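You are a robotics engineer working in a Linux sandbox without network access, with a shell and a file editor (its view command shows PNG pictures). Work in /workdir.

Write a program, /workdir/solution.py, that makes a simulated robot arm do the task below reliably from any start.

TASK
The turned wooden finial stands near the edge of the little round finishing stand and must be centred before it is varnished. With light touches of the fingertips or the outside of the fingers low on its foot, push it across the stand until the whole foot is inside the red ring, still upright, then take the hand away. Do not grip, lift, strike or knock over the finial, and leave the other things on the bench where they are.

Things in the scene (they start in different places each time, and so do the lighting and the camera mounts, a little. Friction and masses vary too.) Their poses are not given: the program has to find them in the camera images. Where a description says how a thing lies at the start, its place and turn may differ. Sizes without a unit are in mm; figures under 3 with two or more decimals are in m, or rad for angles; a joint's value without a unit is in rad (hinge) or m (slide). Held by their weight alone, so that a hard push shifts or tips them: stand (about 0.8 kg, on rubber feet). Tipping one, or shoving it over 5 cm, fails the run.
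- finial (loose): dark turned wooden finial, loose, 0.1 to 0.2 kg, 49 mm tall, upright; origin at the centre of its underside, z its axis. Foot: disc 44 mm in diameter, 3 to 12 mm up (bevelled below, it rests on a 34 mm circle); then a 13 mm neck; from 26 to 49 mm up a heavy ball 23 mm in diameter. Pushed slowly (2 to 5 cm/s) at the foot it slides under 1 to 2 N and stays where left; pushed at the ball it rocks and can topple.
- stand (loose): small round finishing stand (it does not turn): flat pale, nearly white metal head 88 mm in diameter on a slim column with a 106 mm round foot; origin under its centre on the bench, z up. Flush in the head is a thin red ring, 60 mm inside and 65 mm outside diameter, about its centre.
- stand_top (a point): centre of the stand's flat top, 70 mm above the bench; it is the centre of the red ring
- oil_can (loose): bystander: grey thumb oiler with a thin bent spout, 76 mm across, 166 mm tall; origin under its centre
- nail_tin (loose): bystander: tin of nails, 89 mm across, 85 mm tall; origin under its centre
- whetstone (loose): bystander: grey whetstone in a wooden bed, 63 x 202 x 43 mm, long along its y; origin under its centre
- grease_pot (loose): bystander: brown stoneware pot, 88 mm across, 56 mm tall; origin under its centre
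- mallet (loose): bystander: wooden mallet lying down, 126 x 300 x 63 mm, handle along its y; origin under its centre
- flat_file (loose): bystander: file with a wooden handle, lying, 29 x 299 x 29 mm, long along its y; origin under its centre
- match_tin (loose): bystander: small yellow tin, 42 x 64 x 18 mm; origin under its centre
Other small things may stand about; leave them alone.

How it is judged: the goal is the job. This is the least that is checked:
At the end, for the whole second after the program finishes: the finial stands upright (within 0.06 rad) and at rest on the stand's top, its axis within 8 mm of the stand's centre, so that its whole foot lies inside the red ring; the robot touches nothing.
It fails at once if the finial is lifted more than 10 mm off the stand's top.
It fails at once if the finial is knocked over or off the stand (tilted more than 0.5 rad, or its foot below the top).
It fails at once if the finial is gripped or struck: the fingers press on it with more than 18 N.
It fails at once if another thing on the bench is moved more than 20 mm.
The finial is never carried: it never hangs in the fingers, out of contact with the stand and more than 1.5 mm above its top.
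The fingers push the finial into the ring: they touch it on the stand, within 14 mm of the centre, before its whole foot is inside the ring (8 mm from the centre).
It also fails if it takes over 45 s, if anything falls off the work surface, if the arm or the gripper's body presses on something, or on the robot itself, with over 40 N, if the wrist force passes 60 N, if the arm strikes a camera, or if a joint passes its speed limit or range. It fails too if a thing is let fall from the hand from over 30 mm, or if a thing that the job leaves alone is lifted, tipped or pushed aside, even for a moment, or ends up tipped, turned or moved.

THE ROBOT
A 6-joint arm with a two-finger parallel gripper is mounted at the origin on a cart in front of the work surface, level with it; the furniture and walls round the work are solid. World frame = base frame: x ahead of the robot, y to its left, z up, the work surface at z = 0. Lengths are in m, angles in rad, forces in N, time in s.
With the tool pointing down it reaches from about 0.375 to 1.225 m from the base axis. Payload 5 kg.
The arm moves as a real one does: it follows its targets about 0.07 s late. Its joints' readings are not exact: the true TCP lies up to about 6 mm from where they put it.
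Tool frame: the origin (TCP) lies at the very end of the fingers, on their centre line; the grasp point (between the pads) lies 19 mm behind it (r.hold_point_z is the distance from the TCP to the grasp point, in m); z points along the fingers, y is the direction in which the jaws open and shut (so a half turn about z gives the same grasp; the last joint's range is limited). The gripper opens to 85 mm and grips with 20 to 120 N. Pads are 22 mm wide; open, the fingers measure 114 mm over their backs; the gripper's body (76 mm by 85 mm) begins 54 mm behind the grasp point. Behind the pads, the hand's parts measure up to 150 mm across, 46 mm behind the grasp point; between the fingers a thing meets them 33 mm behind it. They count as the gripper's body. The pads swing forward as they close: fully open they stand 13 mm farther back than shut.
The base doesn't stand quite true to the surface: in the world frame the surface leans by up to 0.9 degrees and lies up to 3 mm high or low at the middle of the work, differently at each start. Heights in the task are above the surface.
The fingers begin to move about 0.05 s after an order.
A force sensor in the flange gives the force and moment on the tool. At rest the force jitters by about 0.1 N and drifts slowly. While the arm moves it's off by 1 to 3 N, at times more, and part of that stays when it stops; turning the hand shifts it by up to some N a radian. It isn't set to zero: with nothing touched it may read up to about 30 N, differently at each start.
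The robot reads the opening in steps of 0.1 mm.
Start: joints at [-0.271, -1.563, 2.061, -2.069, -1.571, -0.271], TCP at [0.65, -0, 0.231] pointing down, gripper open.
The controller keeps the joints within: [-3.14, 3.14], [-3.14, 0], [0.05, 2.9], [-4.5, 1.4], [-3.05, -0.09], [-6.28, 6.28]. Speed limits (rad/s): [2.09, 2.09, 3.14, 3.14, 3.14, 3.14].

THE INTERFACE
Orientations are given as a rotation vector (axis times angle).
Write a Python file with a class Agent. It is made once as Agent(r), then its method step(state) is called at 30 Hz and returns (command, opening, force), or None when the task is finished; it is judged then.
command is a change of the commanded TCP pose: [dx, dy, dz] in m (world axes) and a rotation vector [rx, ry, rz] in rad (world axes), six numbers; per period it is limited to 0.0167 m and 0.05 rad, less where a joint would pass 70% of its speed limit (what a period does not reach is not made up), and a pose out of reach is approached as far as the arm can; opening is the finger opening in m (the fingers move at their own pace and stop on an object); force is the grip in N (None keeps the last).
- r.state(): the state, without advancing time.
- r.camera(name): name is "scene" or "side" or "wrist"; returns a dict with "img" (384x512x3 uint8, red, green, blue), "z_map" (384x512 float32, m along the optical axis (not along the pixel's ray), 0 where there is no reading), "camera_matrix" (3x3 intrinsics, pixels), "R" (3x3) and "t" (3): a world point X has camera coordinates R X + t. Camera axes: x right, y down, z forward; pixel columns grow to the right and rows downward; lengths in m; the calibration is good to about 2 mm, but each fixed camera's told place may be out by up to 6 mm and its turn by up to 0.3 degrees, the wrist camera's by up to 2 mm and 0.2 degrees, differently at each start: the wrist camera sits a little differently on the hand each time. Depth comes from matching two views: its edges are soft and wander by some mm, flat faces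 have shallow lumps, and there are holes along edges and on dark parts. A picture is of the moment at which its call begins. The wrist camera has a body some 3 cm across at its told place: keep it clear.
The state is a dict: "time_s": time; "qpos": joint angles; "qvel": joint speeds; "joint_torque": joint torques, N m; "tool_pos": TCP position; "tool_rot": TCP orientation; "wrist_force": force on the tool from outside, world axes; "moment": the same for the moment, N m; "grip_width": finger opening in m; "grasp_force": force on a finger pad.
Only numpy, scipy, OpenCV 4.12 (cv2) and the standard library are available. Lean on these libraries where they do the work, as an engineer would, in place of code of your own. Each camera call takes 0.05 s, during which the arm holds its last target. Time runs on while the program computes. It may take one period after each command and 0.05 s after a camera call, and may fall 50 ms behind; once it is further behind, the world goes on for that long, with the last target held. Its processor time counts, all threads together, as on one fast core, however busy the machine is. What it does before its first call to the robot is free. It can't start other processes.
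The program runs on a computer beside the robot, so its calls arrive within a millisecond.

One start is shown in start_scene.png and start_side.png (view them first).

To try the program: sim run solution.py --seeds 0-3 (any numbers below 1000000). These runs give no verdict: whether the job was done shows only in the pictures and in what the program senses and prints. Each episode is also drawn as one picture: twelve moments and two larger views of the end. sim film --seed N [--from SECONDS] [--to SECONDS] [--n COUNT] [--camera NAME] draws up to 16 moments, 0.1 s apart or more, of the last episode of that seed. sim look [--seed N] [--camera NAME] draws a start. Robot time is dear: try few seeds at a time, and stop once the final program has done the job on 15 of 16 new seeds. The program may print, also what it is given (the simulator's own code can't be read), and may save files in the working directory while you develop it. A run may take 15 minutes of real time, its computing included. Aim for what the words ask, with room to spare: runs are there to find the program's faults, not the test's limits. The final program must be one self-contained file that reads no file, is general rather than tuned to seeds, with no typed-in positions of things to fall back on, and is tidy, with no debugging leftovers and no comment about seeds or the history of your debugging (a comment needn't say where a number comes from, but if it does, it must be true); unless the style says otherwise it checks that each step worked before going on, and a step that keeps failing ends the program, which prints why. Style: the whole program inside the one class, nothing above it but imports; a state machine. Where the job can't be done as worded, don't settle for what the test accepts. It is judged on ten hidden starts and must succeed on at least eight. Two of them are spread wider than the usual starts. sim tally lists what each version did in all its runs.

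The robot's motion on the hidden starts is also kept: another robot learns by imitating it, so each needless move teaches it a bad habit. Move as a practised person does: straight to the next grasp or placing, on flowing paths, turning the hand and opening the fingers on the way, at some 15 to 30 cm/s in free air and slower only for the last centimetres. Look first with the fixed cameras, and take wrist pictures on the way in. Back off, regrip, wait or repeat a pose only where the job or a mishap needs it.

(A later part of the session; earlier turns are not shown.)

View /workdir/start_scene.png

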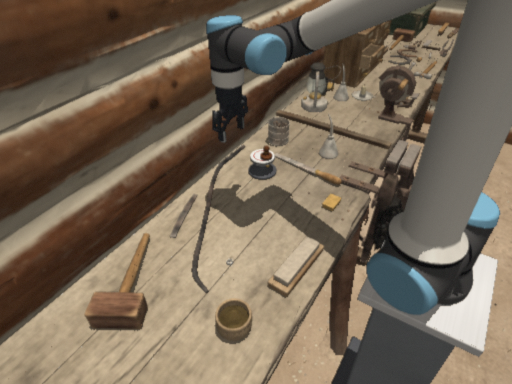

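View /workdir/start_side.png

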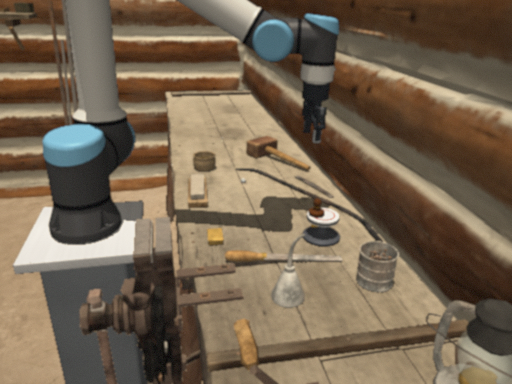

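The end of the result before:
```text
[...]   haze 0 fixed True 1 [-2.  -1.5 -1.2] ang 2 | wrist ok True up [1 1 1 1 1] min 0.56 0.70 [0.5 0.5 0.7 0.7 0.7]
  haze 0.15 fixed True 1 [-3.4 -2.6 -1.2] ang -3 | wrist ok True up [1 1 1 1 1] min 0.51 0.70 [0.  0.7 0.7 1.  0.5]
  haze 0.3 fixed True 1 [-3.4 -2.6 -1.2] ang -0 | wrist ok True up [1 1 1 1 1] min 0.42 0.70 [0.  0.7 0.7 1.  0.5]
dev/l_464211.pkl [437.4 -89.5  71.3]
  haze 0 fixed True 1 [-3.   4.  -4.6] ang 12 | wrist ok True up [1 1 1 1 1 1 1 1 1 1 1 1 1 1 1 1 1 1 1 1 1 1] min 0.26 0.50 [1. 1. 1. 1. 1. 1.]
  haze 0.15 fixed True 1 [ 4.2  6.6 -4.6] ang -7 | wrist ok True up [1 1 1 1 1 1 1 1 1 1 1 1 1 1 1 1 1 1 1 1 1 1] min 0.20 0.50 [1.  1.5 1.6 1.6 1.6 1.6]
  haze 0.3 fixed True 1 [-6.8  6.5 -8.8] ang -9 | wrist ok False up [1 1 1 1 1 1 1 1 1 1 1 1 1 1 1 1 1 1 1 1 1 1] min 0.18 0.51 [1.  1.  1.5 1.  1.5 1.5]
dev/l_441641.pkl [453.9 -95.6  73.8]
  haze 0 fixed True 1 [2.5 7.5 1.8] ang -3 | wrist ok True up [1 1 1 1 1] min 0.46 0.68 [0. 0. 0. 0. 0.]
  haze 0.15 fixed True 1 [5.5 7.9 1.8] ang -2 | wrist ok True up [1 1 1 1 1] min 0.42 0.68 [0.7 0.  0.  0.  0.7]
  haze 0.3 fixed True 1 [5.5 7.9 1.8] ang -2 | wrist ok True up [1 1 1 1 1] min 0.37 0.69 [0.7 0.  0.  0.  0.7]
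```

```bash
cd /workdir; sim run solution.py --seeds 200-207; cat > dev/e.py <<'E'
import sys,glob,cv2,numpy as np
ims=[cv2.resize(cv2.imread(glob.glob('pics/film_*_%d.png'%s)[-1])[675:],(1000,375)) for s in range(int(sys.argv[1]),int(sys.argv[1])+8)]
cv2.imwrite('dev/m.png',np.vstack([np.hstack(ims[i:i+2]) for i in range(0,8,2)]))
E
python3 dev/e.py 200
```

View /workdir/dev/m.png

```text
seed 200: ran (6.48 s)
  peaks (forces smoothed over 0.04 s; joint_speed as a share of its limit): {'wrist_N': 1.5, 'joint_speed': 0.5}
  printed:
    Done: the finial stands 0.5 mm from the centre.
seed 201: ran (5.15 s)
  peaks (forces smoothed over 0.04 s; joint_speed as a share of its limit): {'wrist_N': 3.7, 'joint_speed': 0.4}
  printed:
    Done: the finial stands 0.5 mm from the centre.
seed 202: ran (5.78 s)
  peaks (forces smoothed over 0.04 s; joint_speed as a share of its limit): {'wrist_N': 3.16, 'joint_speed': 0.23}
  printed:
    Done: the finial stands 1.1 mm from the centre.
seed 203: ran (5.88 s)
  peaks (forces smoothed over 0.04 s; joint_speed as a share of its limit): {'wrist_N': 3.7, 'joint_speed': 0.35}
  printed:
    Done: the finial stands 0.7 mm from the centre.
seed 204: ran (6.12 s)
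  peaks (forces smoothed over 0.04 s; joint_speed as a share of its limit): {'wrist_N': 1.77, 'joint_speed': 0.45}
  printed:
    Done: the finial stands 0.5 mm from the centre.
seed 205: ran (5.62 s)
  peaks (forces smoothed over 0.04 s; joint_speed as a share of its limit): {'wrist_N': 3.41, 'joint_speed': 0.28}
  printed:
    Done: the finial stands 0.5 mm from the centre.
seed 206: ran (5.82 s)
  peaks (forces smoothed over 0.04 s; joint_speed as a share of its limit): {'wrist_N': 1.56, 'joint_speed': 0.49}
  printed:
    Done: the finial stands 0.7 mm from the centre.
seed 207: ran (6.48 s)
  peaks (forces smoothed over 0.04 s; joint_speed as a share of its limit): {'wrist_N': 1.53, 'joint_speed': 0.51}
  printed:
    Done: the finial stands 0.0 mm from the centre.
seed 200 drawn, picture: /workdir/pics/film_22_200.png
seed 201 drawn, picture: /workdir/pics/film_22_201.png
seed 202 drawn, picture: /workdir/pics/film_22_202.png
seed 203 drawn, picture: /workdir/pics/film_22_203.png
seed 204 drawn, picture: /workdir/pics/film_22_204.png
seed 205 drawn, picture: /workdir/pics/film_22_205.png
seed 206 drawn, picture: /workdir/pics/film_22_206.png
seed 207 drawn, picture: /workdir/pics/film_22_207.png
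8 run
```

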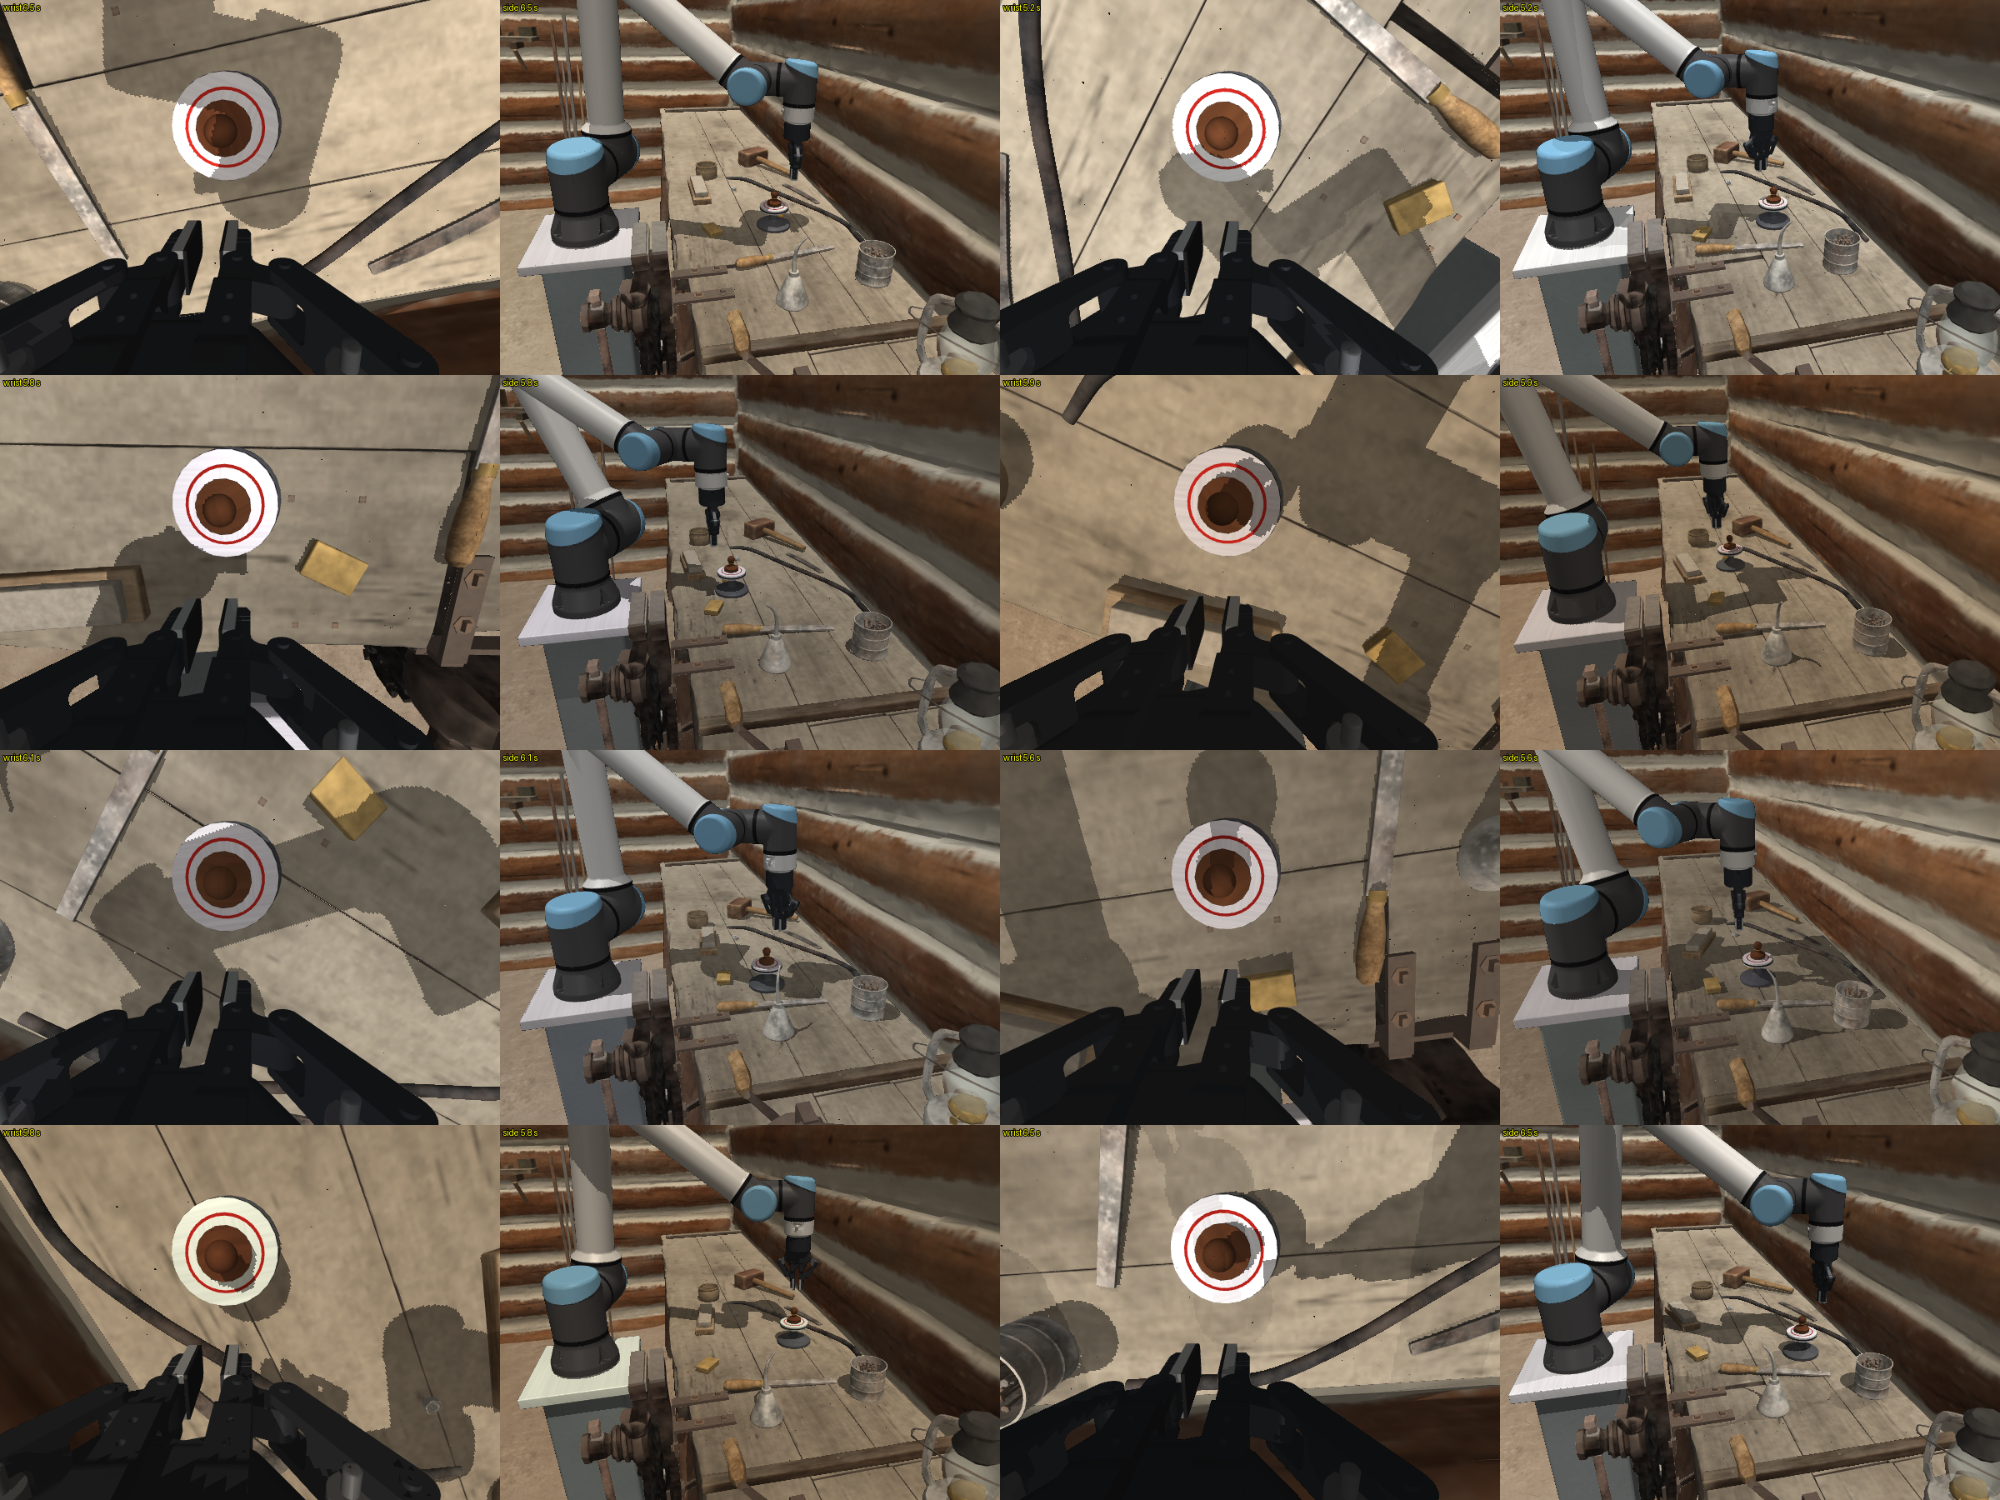

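```bash
cd /workdir; sim run solution.py --seeds 208-215 | grep -v drawn; python3 dev/e.py 208; sim tally; sed -n '225,400p' solution.py
```

View /workdir/dev/m.png

```text
seed 208: ran (5.82 s)
  peaks (forces smoothed over 0.04 s; joint_speed as a share of its limit): {'wrist_N': 3.16, 'joint_speed': 0.46}
  printed:
    Done: the finial stands 0.5 mm from the centre.
seed 209: ran (6.52 s)
  peaks (forces smoothed over 0.04 s; joint_speed as a share of its limit): {'wrist_N': 1.54, 'joint_speed': 0.46}
  printed:
    Done: the finial stands 0.5 mm from the centre.
seed 210: ran (5.95 s)
  peaks (forces smoothed over 0.04 s; joint_speed as a share of its limit): {'wrist_N': 2.03, 'joint_speed': 0.46}
  printed:
    Done: the finial stands 0.0 mm from the centre.
seed 211: ran (5.65 s)
  peaks (forces smoothed over 0.04 s; joint_speed as a share of its limit): {'wrist_N': 1.83, 'joint_speed': 0.46}
  printed:
    Done: the finial stands 0.0 mm from the centre.
seed 212: ran (5.65 s)
  peaks (forces smoothed over 0.04 s; joint_speed as a share of its limit): {'wrist_N': 1.74, 'joint_speed': 0.5}
  printed:
    Done: the finial stands 0.5 mm from the centre.
seed 213: ran (6.35 s)
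  peaks (forces smoothed over 0.04 s; joint_speed as a share of its limit): {'wrist_N': 1.89, 'joint_speed': 0.52}
  printed:
    Done: the finial stands 1.0 mm from the centre.
seed 214: ran (6.12 s)
  peaks (forces smoothed over 0.04 s; joint_speed as a share of its limit): {'wrist_N': 1.79, 'joint_speed': 0.53}
  printed:
    Done: the finial stands 0.5 mm from the centre.
seed 215: ran (6.25 s)
  peaks (forces smoothed over 0.04 s; joint_speed as a share of its limit): {'wrist_N': 1.54, 'joint_speed': 0.46}
  printed:
    Done: the finial stands 0.7 mm from the centre.
8 run
version 1, dev/probe.py: 3 runs, on seeds 0-2; peak wrist force 0 N, highest fall 0 mm, largest shift of a thing to be left alone 0 mm
version 2, dev/run.py: 2 runs, on seeds 0-1; peak wrist force 4 N, highest fall 0 mm, largest shift of a thing to be left alone 0 mm
version 3, dev/run.py: 4 runs, on seeds 2-5; peak wrist force 4 N, highest fall 0 mm, largest shift of a thing to be left alone 0 mm
version 4, dev/probe2.py: 1 runs, on seeds 4; peak wrist force 3 N, highest fall 0 mm, largest shift of a thing to be left alone 0 mm
version 5, dev/run.py: 4 runs, on seeds 116,122,128-129; peak wrist force 4 N, highest fall 0 mm, largest shift of a thing to be left alone 0 mm
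version 6, solution.py as it stands: 16 runs, on seeds 200-215; peak wrist force 4 N, highest fall 0 mm, largest shift of a thing to be left alone 0 mm

    def aim(self):
        """Point the tool's x axis from the finial to the centre, turning the short way."""
        angle = self.heading(self.centre - self.finial)
        self.direction = np.array([np.cos(angle), np.sin(angle), 0.0])
        self.yaw_goal = self.yaw + (angle - self.yaw + np.pi) % (2 * np.pi) - np.pi
        wound = self.yaw_goal - self.start_yaw
        if abs(wound) > 1.5 * np.pi:    # keep the last joint within its range
            self.yaw_goal -= np.sign(wound) * 2 * np.pi

    def behind(self, base, gap, height):
        """The TCP position that leaves a gap to the foot of a finial standing at base."""
        return base - (self.CONTACT_DISTANCE + gap) * self.direction + height * self.UP

    def hover_point(self):
        return self.behind(self.finial, self.HOVER_GAP, self.HOVER_HEIGHT)

    def push_goal(self):
        """Where the TCP, now touching the finial, has to go to bring it to the centre."""
        goal = self.now["tool_pos"] + self.centre - self.finial
        goal[2] = self.centre[2] + self.PUSH_HEIGHT
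        return goal

    def plan_approach(self, least_time):
        self.aim()
        goal = self.hover_point()
        duration = max(least_time, np.linalg.norm(goal - self.pos) / self.TRAVEL_SPEED,
                       abs(self.yaw_goal - self.yaw) / self.TURN_SPEED)
        sink = np.clip(2 * (self.pos[2] - goal[2]) / duration, 0.0, self.DESCENT_SPEED)
        self.plan((duration, goal, -sink * self.UP))

    def plan_descent(self, duration):
        self.aim()
        entry = self.behind(self.finial, self.ENTRY_GAP, self.PUSH_HEIGHT)
        self.plan((duration, entry, self.PUSH_SPEED * self.direction))

    def plan_push(self, goal):
        """Go straight to the goal at the pushing speed, easing off over the last 3 mm."""
        distance = np.linalg.norm(goal - self.pos)
        along = (goal - self.pos) / max(distance, 1e-6)
        ease = min(0.003, distance / 2)
        self.plan((max((distance - ease) / self.PUSH_SPEED, self.DT), goal - ease * along, self.PUSH_SPEED * along),
                  (max(2 * ease / self.PUSH_SPEED, self.DT), goal, np.zeros(3)))

    def plan(self, *legs):
        """Lay a smooth path from the present command through (duration, position, velocity) legs."""
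        durations, points, velocities = zip((0.0, self.pos, self.vel), *legs)
        self.path = CubicHermiteSpline(np.cumsum(durations), points, velocities)
        self.clock = 0.0

    def time_left(self):
        return self.path.x[-1] - self.clock

    def advance(self):
        """Move the commanded pose on by one period and return its change."""
        if self.path is None:
            return np.zeros(6)
        self.clock += self.DT
        t = min(self.clock, self.path.x[-1])
        move = self.path(t) - self.pos
        move *= min(1.0, 0.016 / max(np.linalg.norm(move), 1e-9))
        self.pos, self.vel = self.pos + move, self.path(t, 1)

        error = self.yaw_goal - self.yaw
        fastest = min(self.TURN_SPEED, self.LAST_JOINT_SPEED - abs(self.now["qvel"][0]))
        rate = np.sign(error) * min(fastest, np.sqrt(self.TURN_ACCEL * abs(error)), 10 * abs(error))
        self.yaw_rate += np.clip(rate - self.yaw_rate, -self.TURN_ACCEL * self.DT, self.TURN_ACCEL * self.DT)
        self.yaw += self.yaw_rate * self.DT
        return np.r_[move, 0.0, 0.0, self.yaw_rate * self.DT]

    @staticmethod
    def heading(vector):
        return np.arctan2(vector[1], vector[0])

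    def offset(self):
        return np.linalg.norm(self.centre - self.finial)

    # ------------------------------------------------------------------ fixed cameras

    def look_fixed(self, wood_warmth):
        """Find a free-standing pale disc at the stand's height with dark wood on it."""
        scene, side = self.r.camera("scene"), self.r.camera("side")
        views = [self.raised_points(shot, wood_warmth) for shot in (scene, side)]
        views = [view for view in views if view is not None]
        if not views:
            return False
        points, height, pale, wood = (np.concatenate(part) for part in zip(*views))
        pale_area = self.area_within(points[pale], self.HEAD_RADIUS)
        wood_area = self.area_within(points[wood], self.HEAD_RADIUS)
        clutter = self.area_within(points, 0.080) - self.area_within(points, 0.060)
        score = np.minimum(pale_area, 3 * wood_area) + 0.3 * pale_area * (wood_area > 2e-4) - clutter
        if score.max() < 2.8e-3:
            return False
        spot = self.MAP_ORIGIN + self.MAP_CELL * (np.array(np.unravel_index(score.argmax(), score.shape)) + 0.5)

        centres, finials = [], []
        for points, height, pale, wood in views:
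            near = np.linalg.norm(points[:, :2] - spot, axis=1) < 0.065
            if (near & pale).sum() < 30 or (near & wood).sum() < 10:
                continue
            middle, _ = cv2.minEnclosingCircle(points[near & (pale | wood), :2].astype(np.float32))
            top = np.median(points[near, 2] - height[near]) + self.STAND_HEIGHT
            centres.append([*middle, top])
            finials.append([*np.median(points[near & wood, :2], axis=0), top])
        if not centres:
            return False
        self.centre, self.finial = np.mean(centres, axis=0), np.mean(finials, axis=0)

        # Outlines in the steeper view tell the finial's side of the stand better than depth does.
        ring, foot, _, _ = self.outlines(scene, self.centre[2], self.FOOT_MID_HEIGHT, 0.0, 1.6 * wood_warmth)
        outlined = self.centre + np.r_[foot - ring, 0.0]
        if np.linalg.norm(outlined - self.finial) < 0.016:
            self.finial = outlined
        return True

    def raised_points(self, shot, wood_warmth):
        """Points about as high as the stand's head and the finial: (xyz, height, pale, wood)."""
        points, colours = self.cloud(shot, 1)
        cells = (points[:, :2] - self.MAP_ORIGIN) / self.MAP_CELL
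        inside = ((cells >= 0) & (cells < self.MAP_SHAPE)).all(axis=1)
        points, colours = points[inside], colours[inside]
        bench, plane = points[::10], np.zeros(3)
        for band in (0.025, 0.010, 0.005):
            flat = bench[abs(bench[:, 2] - bench[:, :2] @ plane[:2] - plane[2]) < band]
            if len(flat) < 100:
                return None
            plane = np.linalg.lstsq(np.c_[flat[:, :2], np.ones(len(flat))], flat[:, 2], rcond=None)[0]
        height = points[:, 2] - points[:, :2] @ plane[:2] - plane[2]
        keep = (height > self.STAND_HEIGHT - 0.018) & (height < self.STAND_HEIGHT + self.FINIAL_HEIGHT + 0.01)
        points, colours, height = points[keep], colours[keep], height[keep]
        pale = self.is_pale(colours) & (height < self.STAND_HEIGHT + 0.012)
        wood = (self.warmth(colours) > wood_warmth) & (height > self.STAND_HEIGHT - 0.005)
        return points, height, pale, wood

    def area_within(self, points, radius):
        """For each map cell, the area that the points cover within a radius of it."""
        grid = np.zeros(self.MAP_SHAPE, np.float32)
        grid[tuple(((points[:, :2] - self.MAP_ORIGIN) / self.MAP_CELL).astype(int).T)] = self.MAP_CELL ** 2
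        disc = self.radii(radius, self.MAP_CELL) <= radius
        return cv2.filter2D(grid, -1, disc.astype(np.float32), borderType=cv2.BORDER_CONSTANT)

    # ------------------------------------------------------------------ wrist camera

    def finial_in_view(self):
        """True if the finial is below the hand on the camera's side, not hidden by the fingers."""
        x, y, z = Rotation.from_rotvec(self.now["tool_rot"]).inv().apply(self.finial - self.now["tool_pos"])
        return self.FOOT_RADIUS + self.PAD_HALF_WIDTH - 0.3 * z < x < 0.1 and abs(y) < 0.1

    def look_wrist(self):
        """Measure the ring and the finial's foot in one wrist picture; False if either is unclear."""
        shot = self.r.camera("wrist")
        points, colours = self.cloud(shot, 2)
        near = np.linalg.norm(points[:, :2] - self.centre[:2], axis=1) < 0.07
        points, colours = points[near], colours[near]
        head = self.is_pale(colours) & (abs(points[:, 2] - self.centre[2]) < 0.02)
        if head.sum() < 100:
            return False
        top = np.median(points[head, 2])

        # Haze and glare fade the wood, so its colour is judged against the head's in this picture.
        height, warmth = points[:, 2] - top, self.warmth(colours)
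        body = (height > 0.006) & (height < self.FINIAL_HEIGHT + 0.005)
        body &= np.linalg.norm(points[:, :2] - self.finial[:2], axis=1) < self.FOOT_RADIUS
        if body.sum() < 20:
            return False
        metal, wood = np.median(warmth[head]), np.percentile(warmth[body], 60)
        if wood - metal < 0.03:
            return False

        ring, foot, ring_score, foot_score = self.outlines(shot, top, self.FOOT_EDGE_HEIGHT, metal, wood)
        if ring_score < 0.08 or foot_score < 0.3:
            return False
        self.centre, self.finial = np.r_[ring, top], np.r_[foot, top]

        crown = (abs(height - self.FINIAL_HEIGHT) < 0.010) & (warmth > (2 * metal + wood) / 3)
        self.upright = crown.sum() > 5 and np.linalg.norm(np.median(points[crown, :2], axis=0) - foot) < 0.008
```

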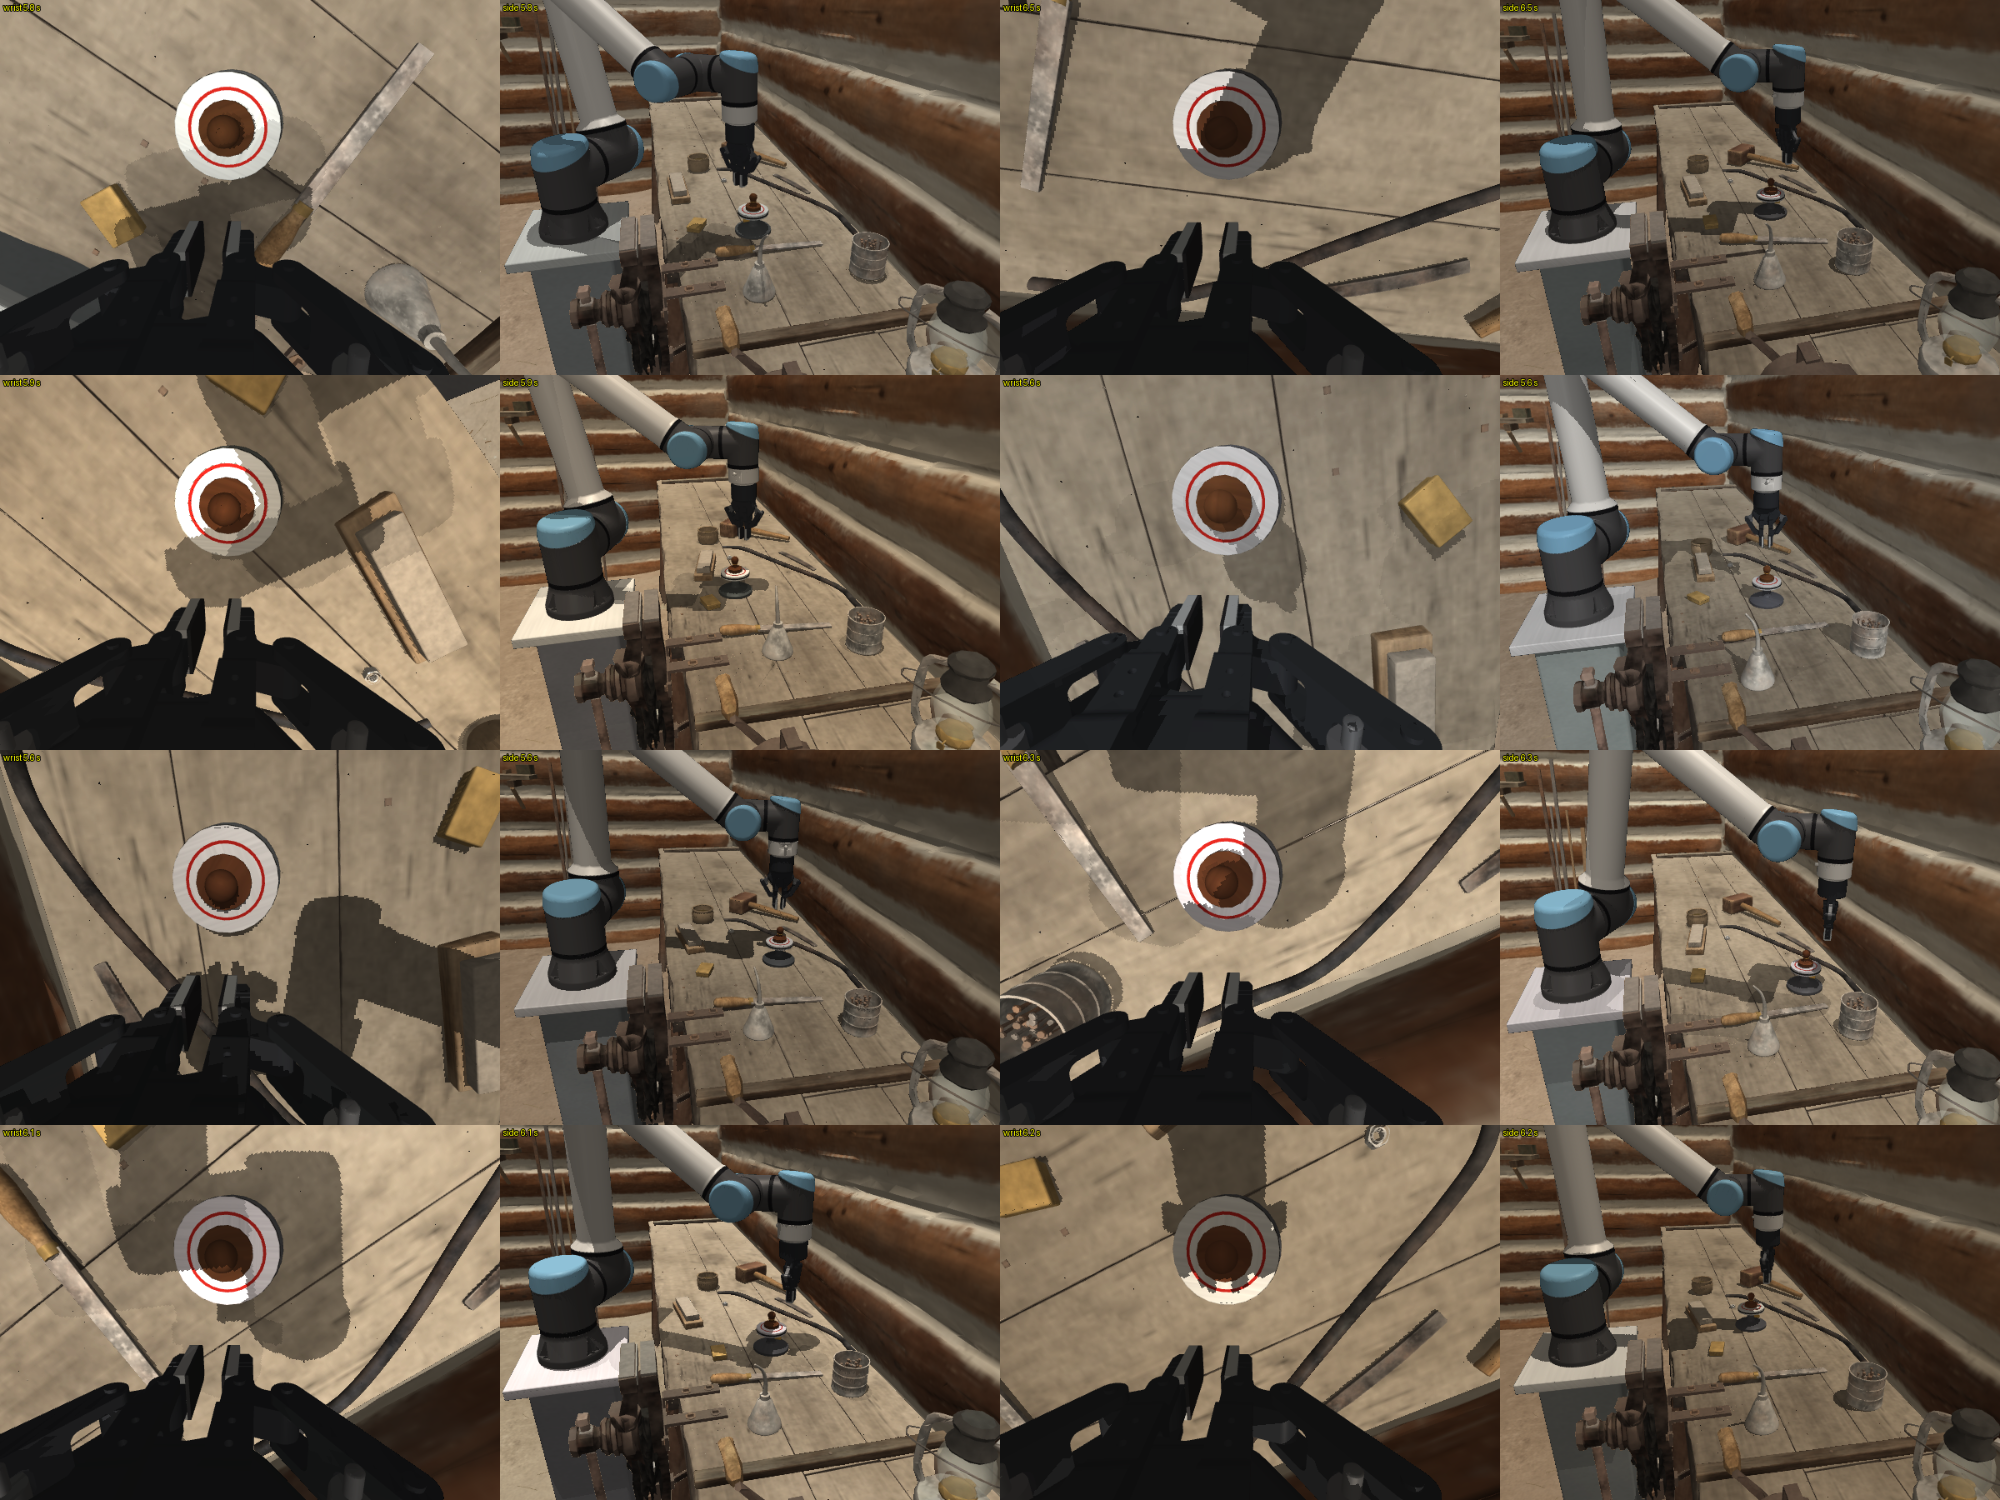

